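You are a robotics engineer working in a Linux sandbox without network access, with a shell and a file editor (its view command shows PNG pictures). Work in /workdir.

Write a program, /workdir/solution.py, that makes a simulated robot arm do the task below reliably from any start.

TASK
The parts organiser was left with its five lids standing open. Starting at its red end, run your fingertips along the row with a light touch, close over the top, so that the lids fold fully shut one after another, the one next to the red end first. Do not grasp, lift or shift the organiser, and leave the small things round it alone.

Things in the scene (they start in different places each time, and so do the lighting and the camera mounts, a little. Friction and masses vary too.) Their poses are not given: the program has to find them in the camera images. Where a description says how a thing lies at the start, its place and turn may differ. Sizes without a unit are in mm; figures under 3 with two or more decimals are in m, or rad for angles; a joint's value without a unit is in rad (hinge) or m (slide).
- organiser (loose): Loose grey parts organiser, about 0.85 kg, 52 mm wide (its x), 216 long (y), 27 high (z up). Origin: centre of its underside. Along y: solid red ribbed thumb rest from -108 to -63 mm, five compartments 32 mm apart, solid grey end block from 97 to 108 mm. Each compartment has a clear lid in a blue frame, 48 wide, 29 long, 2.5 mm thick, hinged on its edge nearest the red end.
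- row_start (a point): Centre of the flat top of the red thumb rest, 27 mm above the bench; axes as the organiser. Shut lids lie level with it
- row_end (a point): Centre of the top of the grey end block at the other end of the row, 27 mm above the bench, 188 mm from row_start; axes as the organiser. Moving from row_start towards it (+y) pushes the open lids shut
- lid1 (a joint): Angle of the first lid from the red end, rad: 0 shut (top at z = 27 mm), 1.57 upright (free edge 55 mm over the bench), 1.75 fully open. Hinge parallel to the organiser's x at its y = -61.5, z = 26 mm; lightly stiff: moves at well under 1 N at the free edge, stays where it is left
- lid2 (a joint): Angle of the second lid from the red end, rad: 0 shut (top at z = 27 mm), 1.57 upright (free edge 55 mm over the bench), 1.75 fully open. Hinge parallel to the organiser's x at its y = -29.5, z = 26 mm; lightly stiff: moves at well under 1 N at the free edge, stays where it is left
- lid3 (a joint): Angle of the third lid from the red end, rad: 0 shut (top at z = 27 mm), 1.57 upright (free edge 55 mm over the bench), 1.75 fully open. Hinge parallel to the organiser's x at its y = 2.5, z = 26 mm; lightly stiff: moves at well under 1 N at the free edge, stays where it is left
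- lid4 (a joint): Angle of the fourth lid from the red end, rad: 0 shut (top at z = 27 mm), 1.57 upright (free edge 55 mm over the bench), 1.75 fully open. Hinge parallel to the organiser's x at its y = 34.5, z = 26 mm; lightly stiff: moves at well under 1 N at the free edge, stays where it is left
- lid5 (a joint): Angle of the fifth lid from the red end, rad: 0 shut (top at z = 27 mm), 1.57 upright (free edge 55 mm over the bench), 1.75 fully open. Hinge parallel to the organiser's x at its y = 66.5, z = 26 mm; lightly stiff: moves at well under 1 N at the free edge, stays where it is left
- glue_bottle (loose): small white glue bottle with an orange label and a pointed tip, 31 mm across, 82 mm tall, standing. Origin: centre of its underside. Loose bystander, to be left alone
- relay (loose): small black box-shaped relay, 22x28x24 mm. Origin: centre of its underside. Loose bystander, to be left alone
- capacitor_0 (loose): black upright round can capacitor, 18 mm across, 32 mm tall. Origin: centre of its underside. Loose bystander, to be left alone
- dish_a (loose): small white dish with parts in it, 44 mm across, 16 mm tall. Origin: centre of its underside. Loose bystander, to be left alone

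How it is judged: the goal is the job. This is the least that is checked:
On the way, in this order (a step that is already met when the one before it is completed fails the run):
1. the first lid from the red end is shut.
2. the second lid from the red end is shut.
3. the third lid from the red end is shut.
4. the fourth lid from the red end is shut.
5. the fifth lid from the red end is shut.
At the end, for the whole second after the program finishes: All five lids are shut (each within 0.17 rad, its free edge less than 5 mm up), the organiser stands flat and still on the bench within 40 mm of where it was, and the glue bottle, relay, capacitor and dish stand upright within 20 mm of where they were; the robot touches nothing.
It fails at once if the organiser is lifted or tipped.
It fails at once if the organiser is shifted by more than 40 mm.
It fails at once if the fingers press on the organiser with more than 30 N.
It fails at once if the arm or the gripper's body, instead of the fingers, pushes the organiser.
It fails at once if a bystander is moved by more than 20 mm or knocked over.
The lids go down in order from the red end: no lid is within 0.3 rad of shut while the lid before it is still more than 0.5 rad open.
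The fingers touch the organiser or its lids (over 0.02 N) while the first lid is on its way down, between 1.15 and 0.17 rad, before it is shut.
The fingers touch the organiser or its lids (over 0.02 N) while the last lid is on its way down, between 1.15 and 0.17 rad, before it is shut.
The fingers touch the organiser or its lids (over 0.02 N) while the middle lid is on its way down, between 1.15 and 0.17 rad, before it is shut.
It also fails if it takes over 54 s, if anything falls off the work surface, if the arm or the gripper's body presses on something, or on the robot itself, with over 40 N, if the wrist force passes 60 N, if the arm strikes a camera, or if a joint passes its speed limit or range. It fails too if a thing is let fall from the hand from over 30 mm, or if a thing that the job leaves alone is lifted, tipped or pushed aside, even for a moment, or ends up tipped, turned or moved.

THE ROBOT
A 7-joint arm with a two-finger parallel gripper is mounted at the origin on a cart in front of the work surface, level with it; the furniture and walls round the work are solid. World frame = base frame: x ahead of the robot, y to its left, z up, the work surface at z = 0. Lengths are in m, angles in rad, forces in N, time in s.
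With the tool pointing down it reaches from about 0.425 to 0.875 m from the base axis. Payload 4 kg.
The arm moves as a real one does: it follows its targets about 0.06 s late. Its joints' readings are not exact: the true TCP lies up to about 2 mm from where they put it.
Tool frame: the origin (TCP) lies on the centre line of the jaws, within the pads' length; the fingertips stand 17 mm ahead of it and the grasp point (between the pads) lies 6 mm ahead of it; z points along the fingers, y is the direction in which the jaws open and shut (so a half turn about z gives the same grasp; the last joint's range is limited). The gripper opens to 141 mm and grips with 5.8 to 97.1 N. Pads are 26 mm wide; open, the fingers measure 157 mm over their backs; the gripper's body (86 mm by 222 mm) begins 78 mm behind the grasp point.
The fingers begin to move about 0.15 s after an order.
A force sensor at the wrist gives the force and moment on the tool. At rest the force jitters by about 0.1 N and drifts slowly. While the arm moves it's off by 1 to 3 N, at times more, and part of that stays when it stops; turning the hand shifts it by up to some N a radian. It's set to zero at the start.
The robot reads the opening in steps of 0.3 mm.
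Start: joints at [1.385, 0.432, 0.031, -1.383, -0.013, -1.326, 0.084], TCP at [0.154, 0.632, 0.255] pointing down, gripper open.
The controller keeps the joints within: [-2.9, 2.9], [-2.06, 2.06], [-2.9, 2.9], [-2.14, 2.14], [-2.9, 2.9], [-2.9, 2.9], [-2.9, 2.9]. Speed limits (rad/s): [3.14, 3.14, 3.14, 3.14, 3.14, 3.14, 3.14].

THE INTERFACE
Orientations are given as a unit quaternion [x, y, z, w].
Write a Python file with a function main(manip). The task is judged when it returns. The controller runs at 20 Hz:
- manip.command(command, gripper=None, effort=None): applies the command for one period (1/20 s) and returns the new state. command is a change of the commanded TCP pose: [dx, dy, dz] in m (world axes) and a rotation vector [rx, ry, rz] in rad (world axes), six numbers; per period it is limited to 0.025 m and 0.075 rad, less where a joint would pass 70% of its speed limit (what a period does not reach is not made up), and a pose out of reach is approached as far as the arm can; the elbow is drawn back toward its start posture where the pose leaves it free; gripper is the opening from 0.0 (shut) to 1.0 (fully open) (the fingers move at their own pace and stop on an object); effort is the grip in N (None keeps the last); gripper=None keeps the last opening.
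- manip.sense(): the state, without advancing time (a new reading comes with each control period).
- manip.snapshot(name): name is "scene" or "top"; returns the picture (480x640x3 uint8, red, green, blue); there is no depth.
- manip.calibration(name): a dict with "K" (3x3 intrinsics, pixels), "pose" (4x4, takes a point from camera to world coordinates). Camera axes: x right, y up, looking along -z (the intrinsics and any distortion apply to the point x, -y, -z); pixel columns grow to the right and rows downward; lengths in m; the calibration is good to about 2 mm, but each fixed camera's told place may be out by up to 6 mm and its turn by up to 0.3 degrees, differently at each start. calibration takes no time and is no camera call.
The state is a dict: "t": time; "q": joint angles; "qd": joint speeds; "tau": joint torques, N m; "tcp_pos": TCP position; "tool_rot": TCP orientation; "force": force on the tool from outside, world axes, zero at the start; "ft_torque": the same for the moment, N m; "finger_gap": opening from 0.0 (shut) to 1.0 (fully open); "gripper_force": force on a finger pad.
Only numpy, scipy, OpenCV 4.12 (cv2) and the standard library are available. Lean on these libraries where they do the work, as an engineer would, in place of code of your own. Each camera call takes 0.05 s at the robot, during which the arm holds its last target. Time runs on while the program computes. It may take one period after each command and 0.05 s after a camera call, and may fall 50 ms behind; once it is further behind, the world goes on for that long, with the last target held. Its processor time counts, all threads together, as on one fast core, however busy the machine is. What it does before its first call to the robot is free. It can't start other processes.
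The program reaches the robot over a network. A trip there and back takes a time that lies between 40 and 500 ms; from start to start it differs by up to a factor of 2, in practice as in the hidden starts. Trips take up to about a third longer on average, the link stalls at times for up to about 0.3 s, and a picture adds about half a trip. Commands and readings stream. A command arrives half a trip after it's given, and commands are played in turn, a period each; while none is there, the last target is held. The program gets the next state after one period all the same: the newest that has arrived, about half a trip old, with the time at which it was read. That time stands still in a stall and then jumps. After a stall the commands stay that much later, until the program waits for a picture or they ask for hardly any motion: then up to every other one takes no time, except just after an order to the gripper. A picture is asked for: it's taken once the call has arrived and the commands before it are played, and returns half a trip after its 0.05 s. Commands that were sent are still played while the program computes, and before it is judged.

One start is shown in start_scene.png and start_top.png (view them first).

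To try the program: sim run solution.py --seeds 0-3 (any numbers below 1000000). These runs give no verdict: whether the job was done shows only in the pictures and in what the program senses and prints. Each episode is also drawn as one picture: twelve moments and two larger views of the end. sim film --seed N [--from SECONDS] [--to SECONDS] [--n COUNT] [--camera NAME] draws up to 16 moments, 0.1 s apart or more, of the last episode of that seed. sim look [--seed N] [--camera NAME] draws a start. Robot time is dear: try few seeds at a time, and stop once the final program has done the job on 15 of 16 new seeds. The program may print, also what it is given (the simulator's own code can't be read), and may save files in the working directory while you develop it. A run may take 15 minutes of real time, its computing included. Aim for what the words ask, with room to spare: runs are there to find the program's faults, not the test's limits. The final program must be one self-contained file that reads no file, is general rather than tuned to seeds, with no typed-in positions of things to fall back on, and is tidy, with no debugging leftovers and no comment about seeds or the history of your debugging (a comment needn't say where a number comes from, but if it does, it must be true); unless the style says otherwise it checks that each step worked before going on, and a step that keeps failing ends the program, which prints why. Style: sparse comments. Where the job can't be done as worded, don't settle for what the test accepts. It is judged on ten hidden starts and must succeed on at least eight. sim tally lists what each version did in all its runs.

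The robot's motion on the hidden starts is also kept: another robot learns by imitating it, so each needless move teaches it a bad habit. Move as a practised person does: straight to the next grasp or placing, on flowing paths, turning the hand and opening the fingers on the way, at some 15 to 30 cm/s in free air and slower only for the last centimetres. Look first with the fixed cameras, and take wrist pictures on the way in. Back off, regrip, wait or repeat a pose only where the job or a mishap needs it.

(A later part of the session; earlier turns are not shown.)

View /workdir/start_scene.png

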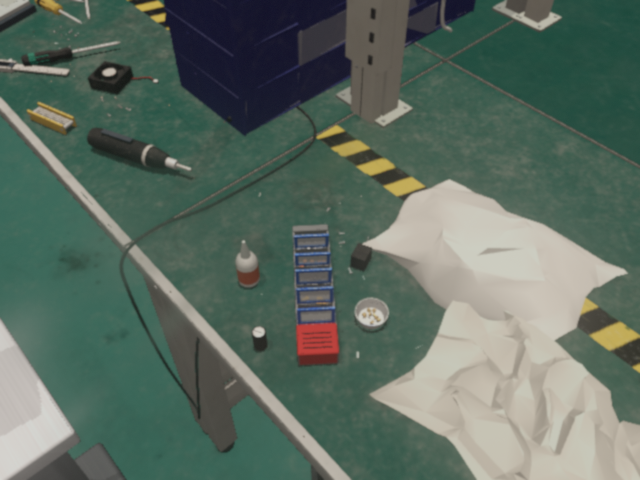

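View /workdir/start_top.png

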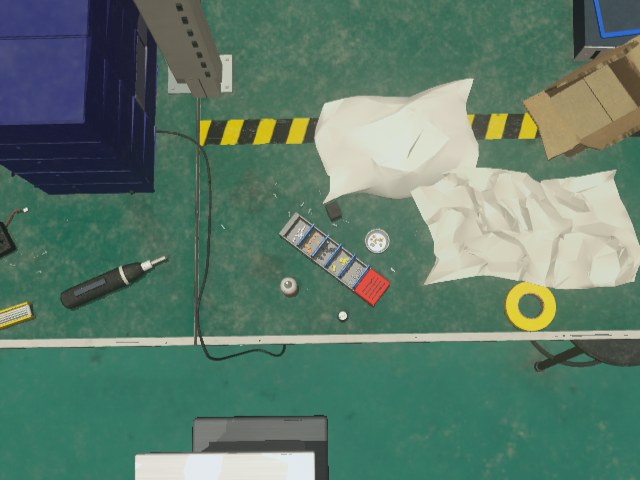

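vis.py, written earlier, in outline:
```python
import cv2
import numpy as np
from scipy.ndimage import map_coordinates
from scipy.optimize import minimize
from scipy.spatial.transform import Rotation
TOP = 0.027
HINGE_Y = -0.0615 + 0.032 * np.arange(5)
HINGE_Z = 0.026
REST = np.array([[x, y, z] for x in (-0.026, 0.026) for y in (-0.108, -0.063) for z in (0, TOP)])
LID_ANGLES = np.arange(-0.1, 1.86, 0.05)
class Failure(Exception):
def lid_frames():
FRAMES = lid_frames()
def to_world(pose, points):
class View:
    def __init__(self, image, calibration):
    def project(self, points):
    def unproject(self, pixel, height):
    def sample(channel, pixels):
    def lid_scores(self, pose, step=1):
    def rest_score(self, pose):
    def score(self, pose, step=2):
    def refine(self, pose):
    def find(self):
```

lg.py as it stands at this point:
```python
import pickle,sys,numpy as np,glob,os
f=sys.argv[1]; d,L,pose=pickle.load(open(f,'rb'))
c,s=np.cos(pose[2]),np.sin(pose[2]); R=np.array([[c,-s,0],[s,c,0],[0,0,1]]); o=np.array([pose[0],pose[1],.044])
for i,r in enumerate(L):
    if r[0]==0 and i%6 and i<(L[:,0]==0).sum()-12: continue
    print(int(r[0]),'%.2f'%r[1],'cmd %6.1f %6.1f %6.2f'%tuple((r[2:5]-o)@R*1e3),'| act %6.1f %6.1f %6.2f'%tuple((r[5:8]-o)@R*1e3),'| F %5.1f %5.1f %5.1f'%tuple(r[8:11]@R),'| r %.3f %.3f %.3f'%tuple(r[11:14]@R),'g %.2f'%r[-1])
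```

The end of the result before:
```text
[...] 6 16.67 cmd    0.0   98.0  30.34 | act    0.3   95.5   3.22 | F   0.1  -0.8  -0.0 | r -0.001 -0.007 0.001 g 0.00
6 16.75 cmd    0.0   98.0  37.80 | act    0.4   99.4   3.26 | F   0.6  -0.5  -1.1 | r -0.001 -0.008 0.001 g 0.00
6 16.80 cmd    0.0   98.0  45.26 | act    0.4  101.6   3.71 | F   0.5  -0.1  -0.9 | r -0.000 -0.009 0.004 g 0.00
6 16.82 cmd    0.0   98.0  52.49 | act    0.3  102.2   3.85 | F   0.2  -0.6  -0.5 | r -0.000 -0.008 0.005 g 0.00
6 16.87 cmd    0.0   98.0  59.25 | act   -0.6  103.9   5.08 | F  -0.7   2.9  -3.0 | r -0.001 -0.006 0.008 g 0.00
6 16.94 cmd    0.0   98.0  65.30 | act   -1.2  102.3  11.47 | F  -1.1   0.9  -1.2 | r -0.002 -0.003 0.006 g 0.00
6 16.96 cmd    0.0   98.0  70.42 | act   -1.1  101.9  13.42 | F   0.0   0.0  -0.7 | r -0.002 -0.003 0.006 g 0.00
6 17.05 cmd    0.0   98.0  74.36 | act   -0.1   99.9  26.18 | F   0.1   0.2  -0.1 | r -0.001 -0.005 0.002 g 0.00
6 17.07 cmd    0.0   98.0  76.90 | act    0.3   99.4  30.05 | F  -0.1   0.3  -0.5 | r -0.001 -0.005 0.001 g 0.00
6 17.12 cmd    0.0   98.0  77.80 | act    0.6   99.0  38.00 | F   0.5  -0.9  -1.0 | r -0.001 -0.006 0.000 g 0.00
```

```bash
cd /workdir; cat > t3.py <<'E'
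import pickle,glob
from vis import *
np.set_printoptions(precision=3,suppress=True,linewidth=150)
d,L,pose=pickle.load(open(glob.glob('data/run_0.535*')[0],'rb'))
a=cv2.resize(d['scene_end'][0][0:340,180:400,::-1],None,fx=4,fy=4,interpolation=cv2.INTER_CUBIC)
b=cv2.resize(d['scene2'][0][20:360,210:430,::-1],None,fx=4,fy=4,interpolation=cv2.INTER_CUBIC)
cv2.imwrite('m.png',np.hstack([a,b]))
print(L[L[:,0]==5][::5,14:21])
E
python3 t3.py; sim film --seed 3 --from 3.5 --to 6 --n 12
```

View /workdir/m.png

```text
[[-0.262  0.482 -0.09  -1.86   0.057 -0.795 -0.033]
 [-0.261  0.482 -0.09  -1.86   0.056 -0.795 -0.028]
 [-0.241  0.48  -0.086 -1.862  0.054 -0.795 -0.005]
 [-0.221  0.479 -0.083 -1.864  0.05  -0.795  0.019]
 [-0.201  0.478 -0.08  -1.865  0.05  -0.794  0.042]
 [-0.179  0.477 -0.077 -1.865  0.048 -0.793  0.068]
 [-0.161  0.477 -0.075 -1.865  0.044 -0.794  0.092]
 [-0.14   0.477 -0.071 -1.865  0.044 -0.794  0.115]
 [-0.124  0.477 -0.069 -1.865  0.042 -0.794  0.134]
 [-0.102  0.477 -0.067 -1.86   0.039 -0.798  0.16 ]
 [-0.083  0.48  -0.064 -1.857  0.038 -0.798  0.183]
 [-0.064  0.483 -0.062 -1.853  0.036 -0.799  0.202]
 [-0.059  0.484 -0.062 -1.852  0.032 -0.8    0.214]
 [-0.038  0.487 -0.057 -1.846  0.034 -0.802  0.236]
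 [-0.019  0.49  -0.055 -1.841  0.033 -0.804  0.258]
 [-0.002  0.493 -0.054 -1.836  0.03  -0.807  0.28 ]]
picture: /workdir/pics/part_0_3.png
```

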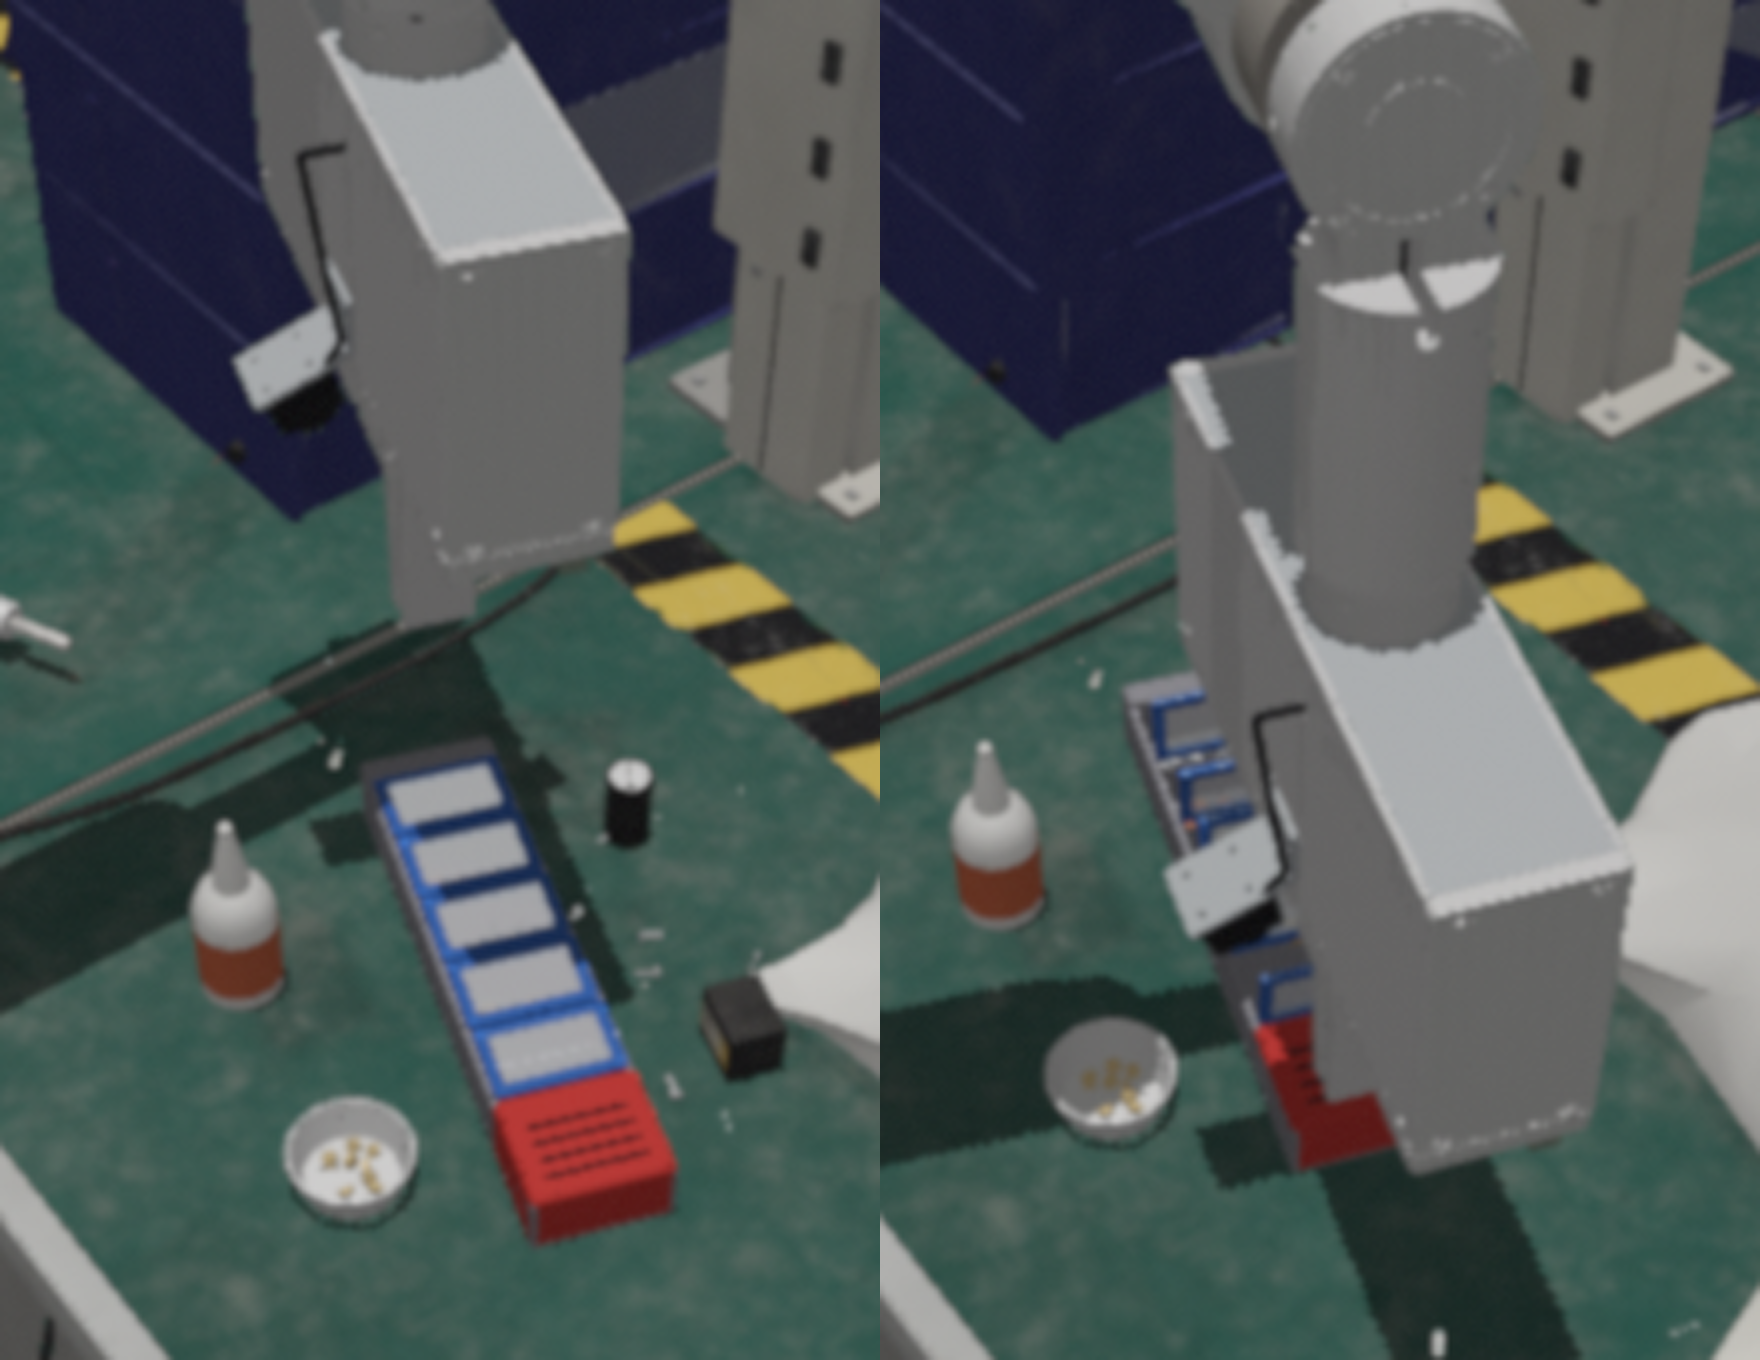

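```bash
cd /workdir; cat > t4.py <<'E'
import pickle,glob
from vis import *
np.set_printoptions(precision=2,suppress=True,linewidth=170)
d,L,pose=pickle.load(open(glob.glob('data/run_0.535*')[0],'rb'))
out=[]
for n in('scene','top'):
    p=View(*d[n]).find(); v=View(*d[n+'_end'])
    X,Y=np.meshgrid(np.arange(-40,40,.2),np.arange(-120,120,.2),indexing='ij')
    uv=v.project(to_world(p,np.stack([X,Y,X*0+27],-1)/1e3)).astype(np.float32)
    im=cv2.remap(d[n+'_end'][0][...,::-1].copy(),uv[...,0],uv[...,1],cv2.INTER_CUBIC)
    for h in HINGE_Y*1e3:
        cv2.rectangle(im,(int((h+120)*5),80),(int((h+149)*5),320),(0,255,255),1)
    out.append(im)
cv2.imwrite('m.png',np.vstack(out))
A=L[L[:,0]==0]
from scipy.interpolate import interp1d
C=interp1d(np.arange(len(A)),A[:,2:5],axis=0)(np.arange(0,len(A)-1,.02))
print(np.array([[i,i-np.linalg.norm(C[:,:2]-r[5:7],axis=1).argmin()*.02,1e3*(r[7]-C[np.linalg.norm(C[:,:2]-r[5:7],axis=1).argmin(),2])] for i,r in enumerate(A)])[5:95:4].T)
E
python3 t4.py; mkdir -p looks; for s in $(seq 100 139); do for c in top scene; do f=$(sim look --seed $s --camera $c | awk '{print $2}'); mv $f looks/${c}_$s.png; done; done; ls looks | wc -l
```

View /workdir/m.png

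```text
[[ 5.    9.   13.   17.   21.   25.   29.   33.   37.   41.   45.   49.   53.   57.   61.   65.   69.   73.   77.   81.   85.   89.   93.  ]
 [ 5.    7.58  5.28  5.    5.14  5.54  5.36  5.52  5.84  5.68  5.52  5.36  5.36  5.7   5.72  5.56  6.06  5.54  5.34  5.6   5.76  5.38  4.36]
 [ 0.01  1.6   4.47  5.31  5.56  5.52  5.55  5.54  5.53  5.54  5.59  5.63  5.67  5.68  6.27  8.35  8.69  8.73  8.78  8.95  9.49 10.32 18.83]]
80
```

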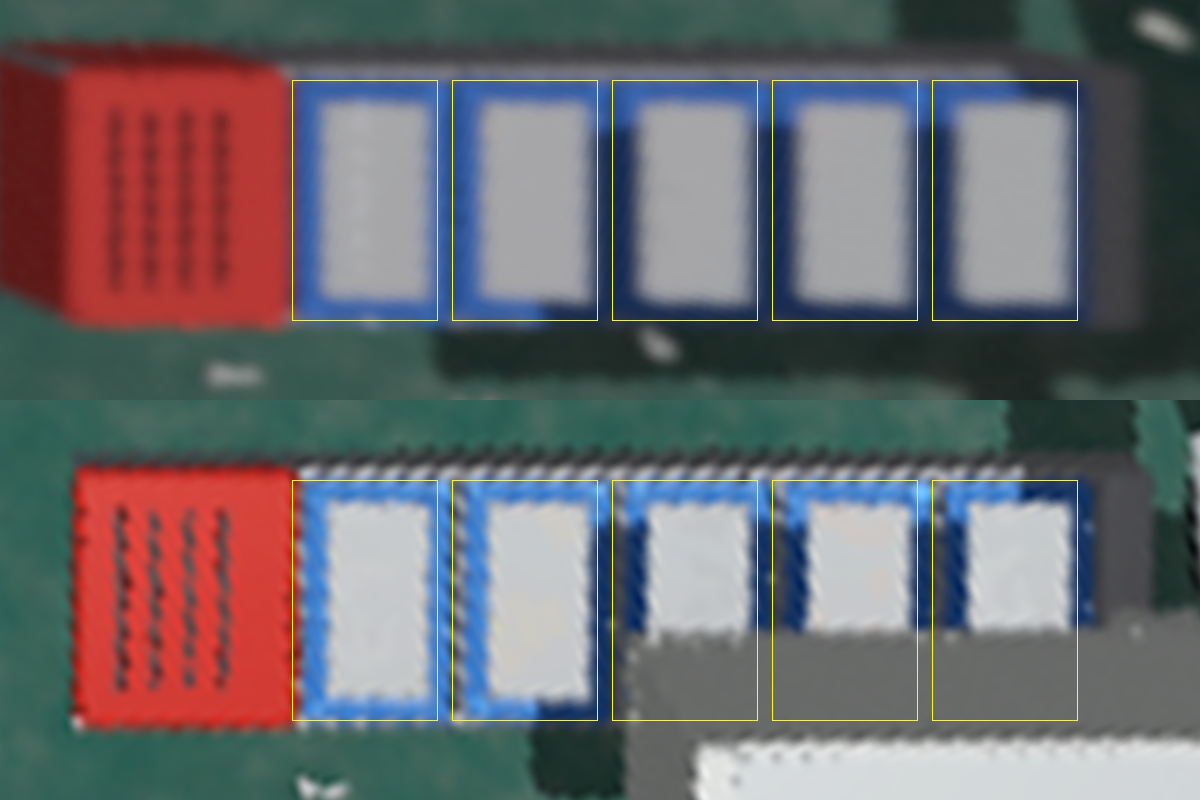

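```bash
cd /workdir; cat > solution.py <<'E'
"""Shut the organiser's five lids with one stroke of the fingertips, starting at its red end."""
import cv2
import numpy as np
from scipy.interpolate import BSpline, interp1d
from scipy.ndimage import map_coordinates
from scipy.optimize import minimize
from scipy.spatial.transform import Rotation, Slerp

DT = 0.05
UP = np.array([0.0, 0.0, 1.0])

# The organiser in its own frame.
TOP = 0.027
HINGE_Y = -0.0615 + 0.032 * np.arange(5)
HINGE_Z = 0.026
REST = np.array([[x, y, z] for x in (-0.026, 0.026) for y in (-0.108, -0.063) for z in (0, TOP)])
LID_ANGLES = np.arange(-0.1, 1.86, 0.025)
SHUT = 0.17

# The tilt makes a ramp of the flat fingertips: their raised front edge meets each lid
# well above its hinge, and their rear edge, the heel, lays it flat.
TILT = np.radians(9)
HEEL_START_Y = -0.099
HEEL_END_Y = 0.104
SKIM = 0.0005
HEIGHT_DOUBT = 0.0035

TRAVEL_SPEED = 0.28
STROKE_SPEED = 0.06
TOUCH_SPEED = 0.003
TOUCH_FORCE = 1.2
LIGHT_FORCE = 4.0
JAM_FORCE = 12.0
TRIES = 3


class Failure(Exception):
    pass


def to_world(pose, points):
    """pose is the organiser's (x, y, yaw)."""
    return np.asarray(points) @ Rotation.from_euler("z", pose[2]).as_matrix().T + [pose[0], pose[1], 0]


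def lid_outlines(inset):
    """Points round each lid, `inset` from its edges, indexed [lid, angle, point]."""
    ends = [(x, r) for x in np.linspace(-0.017, 0.017, 7) for r in (inset, 0.029 - inset)]
    sides = [(x, r) for x in (inset - 0.024, 0.024 - inset) for r in np.linspace(0.007, 0.022, 4)]
    x, r = np.array(ends + sides).T
    y = HINGE_Y[:, None, None] + r * np.cos(LID_ANGLES[:, None])
    z = HINGE_Z + r * np.sin(LID_ANGLES[:, None])
    return np.stack(np.broadcast_arrays(x, y, z), axis=-1)


FRAMES = lid_outlines(0.002)
PANES = lid_outlines(0.006)


def sample(channel, pixels):
    return map_coordinates(channel, [pixels[..., 1], pixels[..., 0]], order=1)


def maximise(score, pose):
    simplex = pose + np.vstack([np.zeros(3), np.diag([0.003, 0.003, 0.03])])
    options = dict(initial_simplex=simplex, xatol=3e-4, fatol=5e-4, maxfev=120)
    return minimize(lambda p: -score(p), pose, method="Nelder-Mead", options=options).x


class View:
    """A picture, reduced to how red and how blue each pixel is."""

    def __init__(self, manip, name):
        calibration = manip.calibration(name)
        self.K, self.T = np.array(calibration["K"]), np.array(calibration["pose"])
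        r, g, b = cv2.split(manip.snapshot(name).astype(np.float32))
        self.red = np.clip((r - np.maximum(g, b)) / (r + 10), 0, 0.7)
        self.blue = cv2.GaussianBlur(np.clip((b - np.maximum(r, g)) / (b + 25), 0, 1), (0, 0), 0.7)

    def project(self, pose, points):
        p = ((to_world(pose, points) - self.T[:3, 3]) @ self.T[:3, :3] * [1, -1, -1]) @ self.K.T
        return p[..., :2] / p[..., 2:]

    def unproject(self, pixel, height):
        ray = self.T[:3, :3] @ (np.linalg.solve(self.K, [*pixel, 1]) * [1, -1, -1])
        return self.T[:3, 3] + ray * (height - self.T[2, 3]) / ray[2]

    def blueness(self, pose, outlines):
        return sample(self.blue, self.project(pose, outlines)).mean(axis=-1)

    def rest_contrast(self, pose):
        """Red just inside the thumb rest's outline less red just outside it."""
        hull = cv2.convexHull(self.project(pose, REST).astype(np.float32))[:, 0]
        sides = np.roll(hull, -1, axis=0) - hull
        lengths = np.linalg.norm(sides, axis=1) + 1e-6
        out = 1.2 * (sides[:, ::-1] * [1, -1] / lengths[:, None])[:, None]
        rim = hull[:, None] + sides[:, None] * np.linspace(0.1, 0.9, 7)[:, None]
        return np.average((sample(self.red, rim - out) - sample(self.red, rim + out)).mean(axis=1), weights=lengths)

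    def match(self, pose, stride=4):
        return self.blueness(pose, FRAMES[:, ::stride]).max(axis=1).mean() + 0.3 * self.rest_contrast(pose)

    def find_organiser(self):
        """The pose of a row of blue frames leading away from a red block, or None."""
        _, _, stats, centres = cv2.connectedComponentsWithStats((self.red > 0.55).astype(np.uint8))
        guesses = []
        for centre in centres[1:][stats[1:, cv2.CC_STAT_AREA] > 250]:
            rest = self.unproject(centre, 0.6 * TOP)
            for yaw in np.radians(np.arange(0, 360, 4)):
                origin = rest - to_world([0, 0, yaw], REST.mean(axis=0))
                guesses.append(np.array([origin[0], origin[1], yaw]))
        if not guesses:
            return None
        pose = maximise(self.match, max(guesses, key=lambda p: self.match(p, stride=12)))
        seen = np.median(self.blueness(pose, FRAMES).max(axis=1)) > 0.1 and self.rest_contrast(pose) > 0.15
        return pose if seen else None

    def lid_angles(self, pose):
        """Each lid's angle, from the edge between its frame and its pane; nan where it is not seen."""
        def contrast(p):
            return self.blueness(p, FRAMES) - self.blueness(p, PANES)

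        best = contrast(maximise(lambda p: contrast(p).max(axis=1).mean(), pose))
        return np.where(best.max(axis=1) > 0.06, LID_ANGLES[best.argmax(axis=1)], np.nan)


def locate(manip):
    for _ in range(TRIES):
        poses = [View(manip, name).find_organiser() for name in ("top", "scene")]
        poses = np.array([p for p in poses if p is not None])
        if len(poses) and np.ptp(poses[:, :2], axis=0).max() < 0.03:
            return np.array([*poses[:, :2].mean(axis=0), np.angle(np.exp(1j * poses[:, 2]).sum())])
    raise Failure("the cameras do not show the organiser, or disagree on its place")


class Arm:
    """Keeps track of the commanded pose, since commands are increments."""

    def __init__(self, manip):
        self.manip = manip
        self.state = manip.sense()
        self.pos = np.array(self.state["tcp_pos"])
        self.rot = Rotation.from_quat(self.state["tool_rot"])
        self.forces = []

    def step(self, pos, rot=None):
        rot = self.rot if rot is None else rot
        self.state = self.manip.command([*(pos - self.pos), *(rot * self.rot.inv()).as_rotvec()], gripper=0.0)
        self.pos, self.rot = np.array(pos), rot
        self.forces.append(self.state["force"])

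    @property
    def height(self):
        return self.state["tcp_pos"][2]

    def resting_force(self):
        return np.median(self.forces[-14:-3], axis=0)


def hand_rotation(pose, current):
    """Fingers side by side across the row, tips leading; the nearer of the two half turns."""
    s, c = np.sin(TILT), np.cos(TILT)
    rot = Rotation.from_euler("z", pose[2]) * Rotation.from_matrix([[0, 1, 0], [c, 0, s], [s, 0, -c]])
    return min((rot, rot * Rotation.from_euler("z", np.pi)), key=lambda r: (r * current.inv()).magnitude())


def tcp_for_heel(pose, y, above):
    """Where the TCP is when the heel is `above` the organiser's top at `y` along the row."""
    s, c = np.sin(TILT), np.cos(TILT)
    tip, half_pad = 0.017, 0.013
    return to_world(pose, [0, y - tip * s + half_pad * c, TOP + above + tip * c + half_pad * s])


def spline(controls):
    knots = np.r_[0, 0, 0, np.linspace(0, 1, len(controls) - 2), 1, 1, 1]
    return BSpline(knots, np.array(controls), 3)(np.linspace(0, 1, 400))


def paced(path, speed, first_speed=0.0, last_speed=0.01, accel=0.45, braking=4.0):
    """Yields a point of the path and the share of it covered for each period."""
    along = np.r_[0, np.cumsum(np.linalg.norm(np.diff(path, axis=0), axis=1))]
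    point, length = interp1d(along, path, axis=0), along[-1]
    s, v = 0.0, first_speed
    while s < length:
        left = length - s
        v = min(v + accel * DT, speed, last_speed + min(braking * left, np.sqrt(2 * accel * left)))
        s = min(s + v * DT, length)
        yield point(s), s / length


def approach(arm, pose):
    """Swing round the base, level at first, and come down behind the first lid."""
    def polar(p):
        return np.array([np.arctan2(p[1], p[0]), np.hypot(p[0], p[1]), p[2]])

    start = polar(arm.pos)
    landing = [polar(tcp_for_heel(pose, HEEL_START_Y - back, above))
               for back, above in ((0.02, 0.12), (0.016, 0.055), (0.0, HEIGHT_DOUBT))]
    radius = min(start[1], landing[0][1])
    swing = [[start[0] + share * (landing[0][0] - start[0]), radius, start[2]] for share in (0.2, 0.4, 0.7)]
    azimuth, reach, z = spline([start, *swing, *landing]).T
    path = np.c_[reach * np.cos(azimuth), reach * np.sin(azimuth), z]
    turn = Slerp([0, 1], Rotation.concatenate([arm.rot, hand_rotation(pose, arm.rot)]))

    # At rest the arm sags below its target; the level stretch shows by how much.
    level, sag = [], None
    for point, share in paced(path, TRAVEL_SPEED, last_speed=TOUCH_SPEED, braking=3.0):
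        if sag is None and point[2] < start[2] - 0.0002:
            sag = np.median(level[len(level) // 2:]) - start[2]
            arm.pos[2] += sag
            sag_share = share
        if sag is not None:
            point[2] += sag * max(0.0, 1 - (share - sag_share) / 0.2)
        u = min(1.0, share / 0.92)
        arm.step(point, turn(u * u * (3 - 2 * u)))
        level.append(arm.height)


def touch_rest(arm, pose):
    """Feel for the thumb rest; returns the TCP height at which the heel meets it."""
    lowest = tcp_for_heel(pose, HEEL_START_Y, -HEIGHT_DOUBT - 0.001)[2]
    stamp = None
    while arm.pos[2] > lowest:
        fresh, stamp = arm.state["t"] != stamp, arm.state["t"]
        arm.step(arm.pos - UP * TOUCH_SPEED * DT * fresh)
        if arm.forces[-1][2] - arm.resting_force()[2] > TOUCH_FORCE:
            return arm.height
    return None


def stroke(arm, pose, contact_height):
    """Skim along the row and sweep up off its end. Returns whether nothing jammed."""
    free = arm.resting_force()
    above = contact_height - tcp_for_heel(pose, 0, 0)[2] + SKIM
    begin, end = (tcp_for_heel(pose, y, above) for y in (HEEL_START_Y, HEEL_END_Y))
    for _ in range(4):
        arm.step(begin)
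    relief = 0.0
    for point, share in paced(np.array([begin, end]), STROKE_SPEED, last_speed=STROKE_SPEED, accel=0.15):
        arm.step(point + UP * relief)
        force = arm.forces[-1] - free
        if share > 0.15 and np.linalg.norm(force) > JAM_FORCE:
            return False
        pressing = share > 0.15 and force[2] > LIGHT_FORCE
        relief = relief + 0.00015 if pressing else 0.95 * relief
    return True


def lift_off(arm, pose, flowing):
    ahead = to_world([0, 0, pose[2]], [0, 0.012 * flowing, 0])
    path = spline([arm.pos, arm.pos + ahead, arm.pos + ahead + 0.03 * UP, arm.pos + ahead + 0.08 * UP])
    for point, _ in paced(path, 0.18, first_speed=STROKE_SPEED * flowing, braking=10.0):
        arm.step(point)


def shut_lids(manip):
    pose = locate(manip)
    arm = Arm(manip)
    for _ in range(TRIES):
        approach(arm, pose)
        contact_height = touch_rest(arm, pose)
        stroked = contact_height is not None and stroke(arm, pose, contact_height)
        lift_off(arm, pose, flowing=stroked)

        view = View(manip, "scene")
        seen = view.find_organiser()
        angles = view.lid_angles(seen) if seen is not None else np.full(5, np.nan)
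        if np.all(angles < SHUT):
            print("All five lids are shut; angles seen (rad):", angles.round(2))
            return
        if contact_height is None:
            trouble = "the fingertips did not meet the thumb rest"
        elif not stroked:
            trouble = "the fingertips jammed on the row"
        else:
            trouble = f"not all lids are seen shut, angles (rad) {angles.round(2)}"
        print("Attempt failed:", trouble)
        pose = pose if seen is None else seen
    raise Failure(trouble)


def main(manip):
    try:
        shut_lids(manip)
    except Failure as failure:
        print("Gave up:", failure)
E
cat > hook.py <<'E'


_main = main
def main(manip):
    import pickle, time, sys
    LOG, PICS = [], []
    class M:
        sense = staticmethod(manip.sense); calibration = staticmethod(manip.calibration)
        def snapshot(self, n):
            im = manip.snapshot(n); PICS.append((n, im, manip.calibration(n))); return im
        def command(self, c, **k):
            s = manip.command(c, **k); f = sys._getframe(1); a = f.f_locals
            tag = ['approach','touch_rest','stroke','lift_off'].index(f.f_back.f_code.co_name) if f.f_back.f_code.co_name in ('approach','touch_rest','stroke','lift_off') else 9
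            LOG.append([tag, s['t'], *a['pos'], *s['tcp_pos'], *s['force'], *(Rotation.from_quat(s['tool_rot'])*a['rot'].inv()).as_rotvec(), *s['q'], s['finger_gap']])
            return s
    _main(M())
    name=f'data/r_{time.time():.4f}.pkl'; print(name)
    pickle.dump((PICS, np.array(LOG)), open(name, 'wb'))
E
cat > t5.py <<'E'
import pickle,glob,time
from solution import *
np.set_printoptions(precision=3,suppress=True,linewidth=170)
class M:
    def __init__(s,im,c): s.snapshot=lambda n:im; s.calibration=lambda n:c
d,L,pose=pickle.load(open(glob.glob('data/run_0.535*')[0],'rb'))
for n in ('scene','scene_end'):
    v=View(M(*d[n]),''); t=time.time(); p=v.find_organiser(); print(p,v.lid_angles(p),time.time()-t)
sift=cv2.SIFT_create(); ref={n:sift.detectAndCompute(d[n][0],None) for n in('top','scene')}
P=[]
for s in range(100,140):
    r=[]
    for n in('top','scene'):
        im=cv2.imread(f'looks/{n}_{s}.png')[...,::-1].copy()
        k,de=sift.detectAndCompute(im,None); m=[a for a,b in cv2.BFMatcher().knnMatch(de,ref[n][1],2) if a.distance<.7*b.distance]
        H,_=cv2.findHomography(np.float32([k[a.queryIdx].pt for a in m]),np.float32([ref[n][0][a.trainIdx].pt for a in m]),cv2.RANSAC,2)
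        v=View(M(cv2.warpPerspective(im,H,(640,480)),d[n][1]),''); p=v.find_organiser()
        if p is None: print(s,n,'NONE'); continue
        r+=[*p[:2],np.degrees(p[2])%360-270,np.median(v.blueness(p,FRAMES).max(1)),v.rest_contrast(p)]
    print(s,np.array(r),v.lid_angles(p)); P.append(r)
P=np.array(P); print(P.min(0),P.max(0),sep='\n')
E
python3 t5.py
```

```text
[ 0.535 -0.137  5.931] [1.75  1.4   1.425 1.75  1.6  ] 0.093902587890625
[ 0.536 -0.135  5.932] [0.15  0.175 0.175 0.15  0.075] 0.09374284744262695
100 [ 0.477 -0.25  37.285  0.168  0.476  0.476 -0.247 36.93   0.231  0.389] [1.8   1.475 1.45  1.725 1.7  ]
101 [   0.502   -0.177 -265.216    0.245    0.621    0.499   -0.171 -265.594    0.257    0.312] [1.25  1.375 1.7   1.725 1.65 ]
102 [ 0.487 -0.163 59.247  0.212  0.589  0.486 -0.159 58.825  0.264  0.424] [-0.025  1.575  0.1    1.675 -0.075]
103 [ 0.517 -0.258 71.848  0.209  0.609  0.518 -0.254 70.707  0.277  0.36 ] [1.25  1.7   1.45  1.35  1.475]
104 [ 0.56  -0.076 72.463  0.234  0.662  0.559 -0.073 72.164  0.278  0.312] [1.4   1.65  1.325 1.825 1.575]
105 top NONE
105 [ 0.467 -0.088 66.602  0.248  0.432] [1.575 1.7   1.475 0.075 0.175]
106 [ 0.52  -0.168 84.346  0.24   0.658  0.519 -0.164 85.015  0.277  0.396] [1.35  1.45  1.3   1.275 1.275]
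107 [ 0.49  -0.188 76.836  0.245  0.45   0.488 -0.185 75.75   0.261  0.313] [1.775 1.575 1.425 1.7   1.8  ]
108 [ 0.513 -0.206 70.609  0.223  0.633  0.513 -0.203 70.786  0.272  0.419] [1.6   1.325 1.775 1.5   1.7  ]
109 [ 0.519 -0.174 53.73   0.232  0.625  0.517 -0.169 53.68   0.256  0.452] [0.05  1.575 1.65  1.7   0.25 ]
110 [ 0.522 -0.08  70.839  0.22   0.637  0.521 -0.075 70.324  0.257  0.39 ] [1.7   1.5   1.7   1.475 1.625]
111 [ 0.492 -0.264 61.656  0.22   0.668  0.492 -0.262 61.586  0.27   0.339] [1.5   1.7   1.475 1.725 1.725]
112 [ 0.476 -0.127 49.133  0.234  0.686  0.474 -0.123 48.751  0.264  0.343] [1.45  1.375 1.675 1.375 1.325]
113 [   0.478   -0.087 -259.619    0.202    0.58     0.478   -0.083 -259.886    0.257    0.394] [1.375 0.35  0.35  1.425 1.375]
114 [ 0.567 -0.087 74.132  0.25   0.647  0.566 -0.083 73.928  0.293  0.35 ] [1.7   1.45  1.325 1.4   1.425]
115 [   0.505   -0.243 -268.872    0.226    0.575    0.505   -0.238 -269.134    0.225    0.292] [1.45  1.75  1.4   0.475 1.3  ]
116 [   0.546   -0.13  -240.236    0.216    0.452    0.545   -0.125 -239.692    0.248    0.387] [1.35    nan 1.325 1.3   1.475]
117 [ 0.581 -0.122 79.643  0.228  0.636  0.579 -0.12  79.291  0.267  0.312] [1.25  1.6   1.625 1.275 1.475]
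118 [ 0.56  -0.151 67.678  0.261  0.62   0.558 -0.147 67.197  0.274  0.371] [1.725 1.55  1.35  1.6   1.425]
119 [ 0.537 -0.121 30.334  0.225  0.6    0.536 -0.118 30.019  0.24   0.42 ] [1.6   1.3   1.825 1.675 1.675]
120 [   0.521   -0.134 -254.093    0.225    0.587    0.52    -0.13  -253.935    0.263    0.342] [1.325 1.475 1.375 0.475 1.6  ]
121 [ 0.456 -0.245 69.245  0.216  0.612  0.456 -0.24  69.139  0.271  0.434] [1.4   1.675 1.525 1.5   1.6  ]
122 [ 0.477 -0.24  39.368  0.181  0.57   0.477 -0.235 38.565  0.265  0.458] [1.575 1.45  1.75  1.425 1.725]
123 [ 0.534 -0.11  78.344  0.234  0.665  0.534 -0.106 78.376  0.261  0.385] [1.55  1.575 1.4   1.3   1.55 ]
124 [   0.621   -0.076 -267.975    0.216    0.496    0.62    -0.071 -267.694    0.237    0.416] [1.325 1.425 1.35  1.4   1.45 ]
125 [ 0.578 -0.118 63.695  0.216  0.526  0.576 -0.115 63.257  0.296  0.374] [1.275 1.275 1.475 1.475 1.3  ]
126 [ 0.546 -0.171 83.812  0.216  0.46   0.545 -0.165 83.362  0.192  0.379] [1.775 1.75  1.775 1.45  1.55 ]
127 [ 0.49  -0.252 74.729  0.225  0.45   0.489 -0.246 74.586  0.23   0.322] [1.7   1.35  1.8   1.675 1.725]
128 [ 0.469 -0.201 79.577  0.233  0.479  0.469 -0.196 79.026  0.25   0.325] [1.75  1.525 1.8   1.425 1.325]
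129 [ 0.483 -0.276 82.204  0.201  0.529  0.481 -0.271 82.168  0.238  0.334] [1.55  1.75  1.425 1.7   1.7  ]
130 [ 0.483 -0.163 84.659  0.214  0.593  0.481 -0.158 84.759  0.233  0.313] [1.5   1.6   1.725 1.525 1.425]
131 [ 0.531 -0.112 31.747  0.219  0.679  0.529 -0.109 31.832  0.239  0.381] [1.6   1.7   1.725 1.475 1.75 ]
132 [   0.559   -0.157 -269.32     0.201    0.667    0.558   -0.153 -269.349    0.242    0.408] [1.6   1.375 1.7   1.7   1.5  ]
133 [ 0.524 -0.173 63.088  0.23   0.649  0.523 -0.169 62.599  0.296  0.405] [1.6  1.35 1.4  1.55 1.65]
134 [   0.528   -0.153 -255.335    0.224    0.537    0.527   -0.149 -255.27     0.279    0.406] [1.275 1.475 1.35  1.425 1.475]
135 [   0.476   -0.11  -246.619    0.176    0.572    0.474   -0.107 -246.33     0.194    0.341] [1.35  1.6   1.65  1.675   nan]
136 [ 0.539 -0.193 61.895  0.213  0.533  0.538 -0.189 61.56   0.296  0.457] [1.25  1.6   1.525 1.35  1.65 ]
137 [   0.512   -0.103 -250.456    0.189    0.635    0.511   -0.098 -250.554    0.226    0.428] [1.45  1.525 1.35  0.375 1.275]
138 [   0.592   -0.113 -250.283    0.215    0.251    0.591   -0.109 -250.635    0.247    0.253] [  nan 1.3   1.575 1.3     nan]
139 [ 0.5   -0.153 36.679  0.216  0.662  0.5   -0.149 36.783  0.264  0.444] [1.675 1.425 1.8   1.55  1.75 ]
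Traceback (most recent call last):
  File "/workdir/t5.py", line 21, in <module>
    P=np.array(P); print(P.min(0),P.max(0),sep='\n')
ValueError: setting an array element with a sequence. The requested array has an inhomogeneous shape after 1 dimensions. The detected shape was (40,) + inhomogeneous part.
```

```bash
cd /workdir; python3 -c "
import cv2,numpy as np
ims=[cv2.imread(f'looks/{n}_{s}.png') for n in ('top','scene') for s in (105,124,138)]
cv2.imwrite('m.png',np.vstack([np.hstack(ims[:3]),np.hstack(ims[3:])]))"
cat > t6.py <<'E'
import pickle,glob,time
import solution as S
from solution import *
np.set_printoptions(precision=3,suppress=True,linewidth=170)
class M:
    def __init__(s,im,c): s.snapshot=lambda n:im; s.calibration=lambda n:c
d,L,pose=pickle.load(open(glob.glob('data/run_0.535*')[0],'rb'))
v=View(M(*d['scene_end']),''); p=v.find_organiser()
for a,b in ((2,6),(3,5),(3.5,5.5),(4,6)):
    A,B=lid_outlines(a/1e3),lid_outlines(b/1e3)
    c=lambda p:v.blueness(p,A)-v.blueness(p,B)
    q=maximise(lambda p:c(p).max(1).mean(),p); print(a,b,q-p,LID_ANGLES[c(q).argmax(1)],c(q).max(1))
v=View(M(cv2.imread('looks/top_105.png')[...,::-1].copy(),d['top'][1]),'')
_, _, stats, centres = cv2.connectedComponentsWithStats((v.red > 0.55).astype(np.uint8)); print(stats[stats[:,4]>30]); print(v.find_organiser())
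for n in ('top','scene'):
  o=[]
  for s in range(100,140):
    v=View(M(cv2.imread(f'looks/{n}_{s}.png')[...,::-1].copy(),d[n][1]),'')
    _, l, stats, centres = cv2.connectedComponentsWithStats((v.red > 0.4).astype(np.uint8)); i=1+stats[1:,4].argmax(); o.append((int(stats[i,4]),round(float(np.median(v.red[l==i])),2)))
  print(o)
E
python3 t6.py
```

View /workdir/m.png

```text
2 6 [-0.    -0.    -0.002] [0.15  0.175 0.175 0.15  0.075] [0.228 0.23  0.22  0.216 0.181]
3 5 [-0.    -0.001 -0.004] [0.15  0.2   0.2   0.175 0.1  ] [0.132 0.134 0.13  0.126 0.105]
3.5 5.5 [-0.001 -0.001 -0.004] [0.25  0.325 0.3   0.275 0.175] [0.135 0.136 0.131 0.127 0.105]
4 6 [-0.001 -0.002 -0.006] [0.4   0.475 0.4   0.35  0.25 ] [0.136 0.135 0.13  0.125 0.103]
[[     0      0    640    480 307076]
 [   298    276     31     34    114]]
None
[(636, 0.6), (673, 0.7), (683, 0.59), (690, 0.68), (714, 0.66), (657, 0.52), (723, 0.7), (642, 0.7), (705, 0.7), (696, 0.65), (699, 0.7), (758, 0.7), (728, 0.7), (639, 0.59), (677, 0.61), (701, 0.69), (663, 0.59), (688, 0.7), (673, 0.7), (701, 0.54), (654, 0.62), (688, 0.68), (713, 0.62), (726, 0.7), (610, 0.7), (633, 0.62), (642, 0.7), (650, 0.65), (662, 0.68), (715, 0.65), (654, 0.59), (718, 0.69), (702, 0.7), (699, 0.7), (670, 0.61), (657, 0.69), (629, 0.6), (688, 0.66), (530, 0.59), (728, 0.67)]
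[(1657, 0.63), (1329, 0.65), (1497, 0.57), (1648, 0.65), (1229, 0.65), (1402, 0.61), (1512, 0.65), (1480, 0.64), (1604, 0.65), (1511, 0.62), (1319, 0.64), (1786, 0.65), (1530, 0.56), (1386, 0.65), (1209, 0.65), (1373, 0.6), (1188, 0.65), (1191, 0.56), (1369, 0.61), (1353, 0.63), (1313, 0.66), (1811, 0.63), (1851, 0.63), (1364, 0.62), (1164, 0.65), (1211, 0.62), (1464, 0.6), (1654, 0.59), (1544, 0.65), (1555, 0.63), (1485, 0.59), (1349, 0.64), (1438, 0.66), (1413, 0.66), (1410, 0.67), (1214, 0.59), (1535, 0.65), (1215, 0.64), (844, 0.64), (1464, 0.65)]
```

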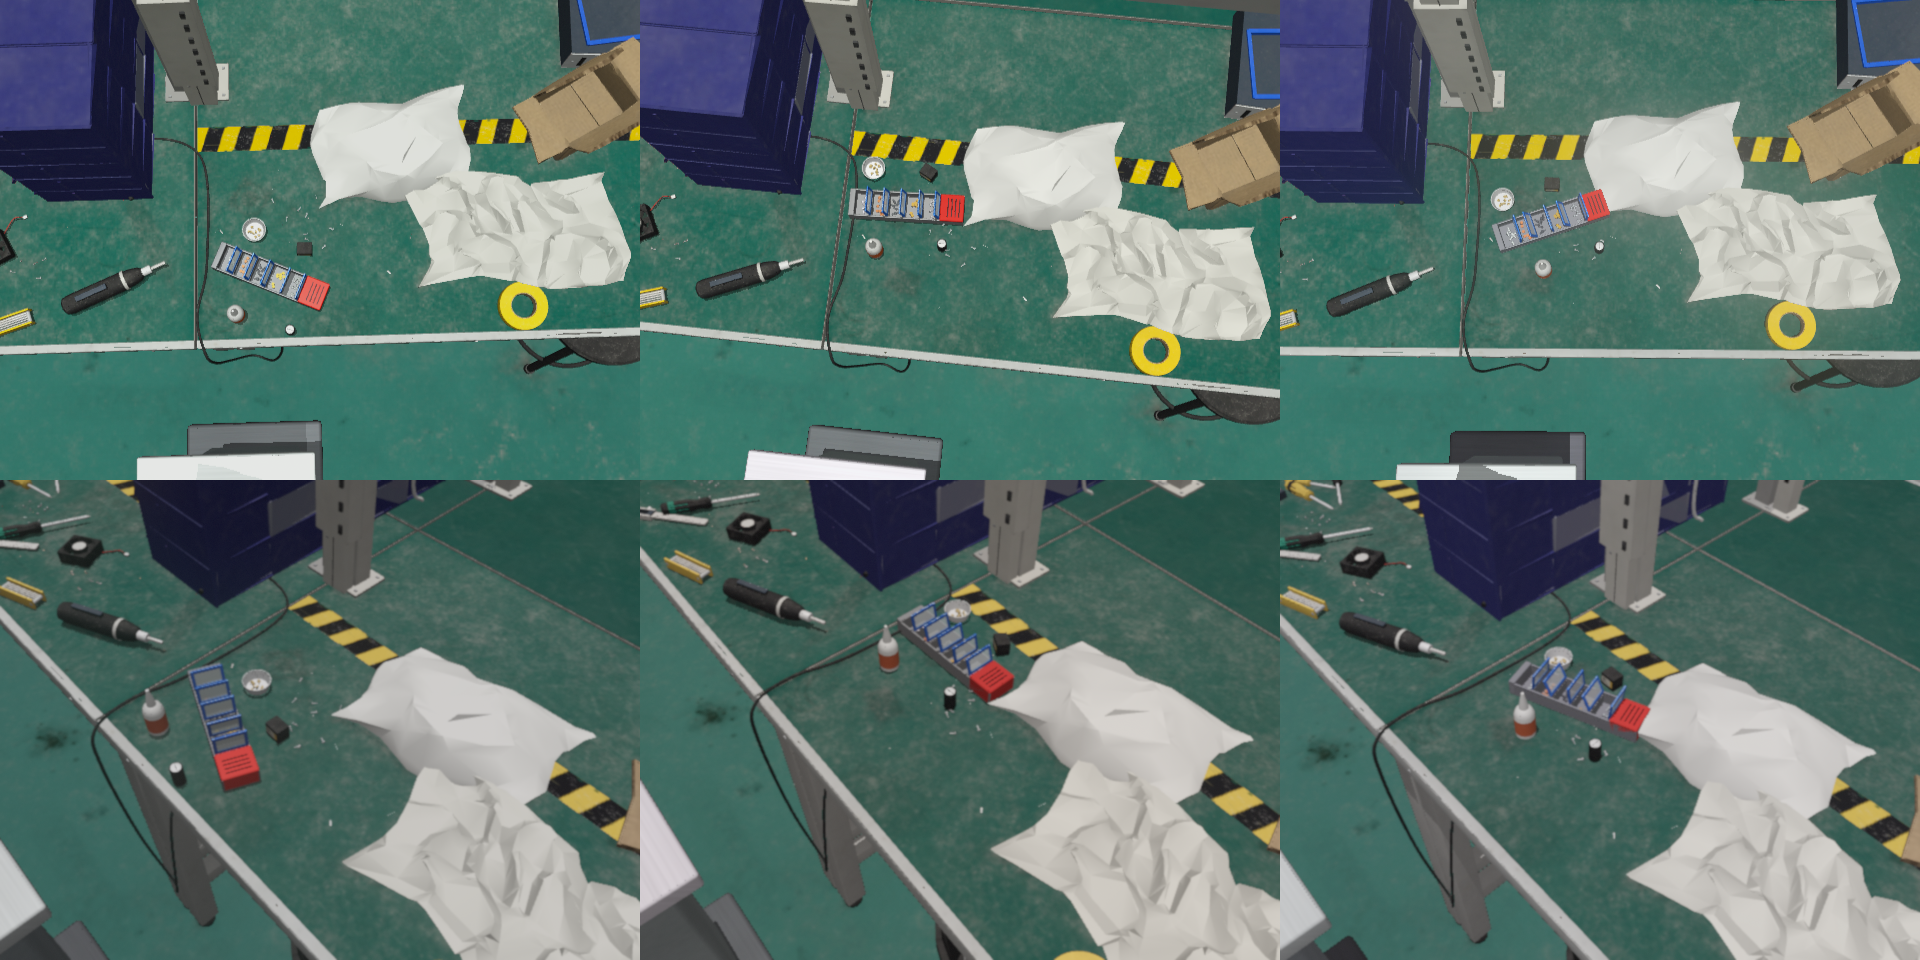

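```bash
cd /workdir; sed -i 's/self.red > 0.55/self.red > 0.4/; s/CC_STAT_AREA\] > 250/CC_STAT_AREA] > 150/; s/^HEEL_END_Y = .*/HEEL_END_Y = 0.096/; s/0.012 \* flowing/0.009 * flowing/' solution.py
cat > lg.py <<'E'
import pickle,sys
from solution import *
np.set_printoptions(precision=3,suppress=True,linewidth=170)
class M:
    def __init__(s,p): s.p=list(p)
    def calibration(s,n): return s.p[0][2]
    def snapshot(s,n): return s.p.pop(0)[1]
P,L=pickle.load(open(sys.argv[1],'rb')); pose=locate(M(P))
a=View(M(P[1:]),'').find_organiser(); v=View(M(P[2:]),''); b=v.find_organiser()
print('pose',pose,'top-scene',View(M(P),'').find_organiser()-a,'shift',b-a,v.lid_angles(b))
R=Rotation.from_euler('z',pose[2]).as_matrix(); o=tcp_for_heel(pose,0,0); n0=(L[:,0]==0).sum()
if len(sys.argv)>2:
  for i,r in enumerate(L):
    if (r[0]==0 and i%8 and i<n0-24) or (i%int(sys.argv[2]) and not (r[0]==2 and L[i-14,0]!=2)): continue
    print(int(r[0]),'%.2f'%r[1],'c %5.1f %6.1f %6.2f'%tuple((r[2:5]-o)@R*1e3),'| a %5.1f %6.1f %6.2f'%tuple((r[5:8]-o)@R*1e3),'| F %4.1f %4.1f %4.1f'%tuple(r[8:11]@R))
E
(sed 's/^TRIES = 3/TRIES = 1/' solution.py; cat hook.py) > exp.py; sim run exp.py --seeds 124,138 | tee out.txt; for f in $(grep -o 'data/r_.*pkl' out.txt); do python3 lg.py $f 2; done
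```

```text
seed 124: stopped at 2.96 s: the arm or the gripper's body pressed on something with over 40 N (gripper body/arm wrist3 on parts_cabinet_b_c35) (2.96 s, 0.06 s of it while the program computed)
  peaks (forces smoothed over 0.04 s; joint_speed as a share of its limit): {'wrist_N': 34.93, 'joint_speed': 0.52}
seed 138: stopped at 2.99 s: the arm or the gripper's body pressed on something with over 40 N (gripper body/arm wrist3 on parts_cabinet_b_c35) (2.99 s, 0.11 s of it while the program computed)
  peaks (forces smoothed over 0.04 s; joint_speed as a share of its limit): {'wrist_N': 39.65, 'joint_speed': 0.72}
seed 124 drawn, picture: /workdir/pics/film_7_124.png
seed 138 drawn, picture: /workdir/pics/film_7_138.png
2 run
```

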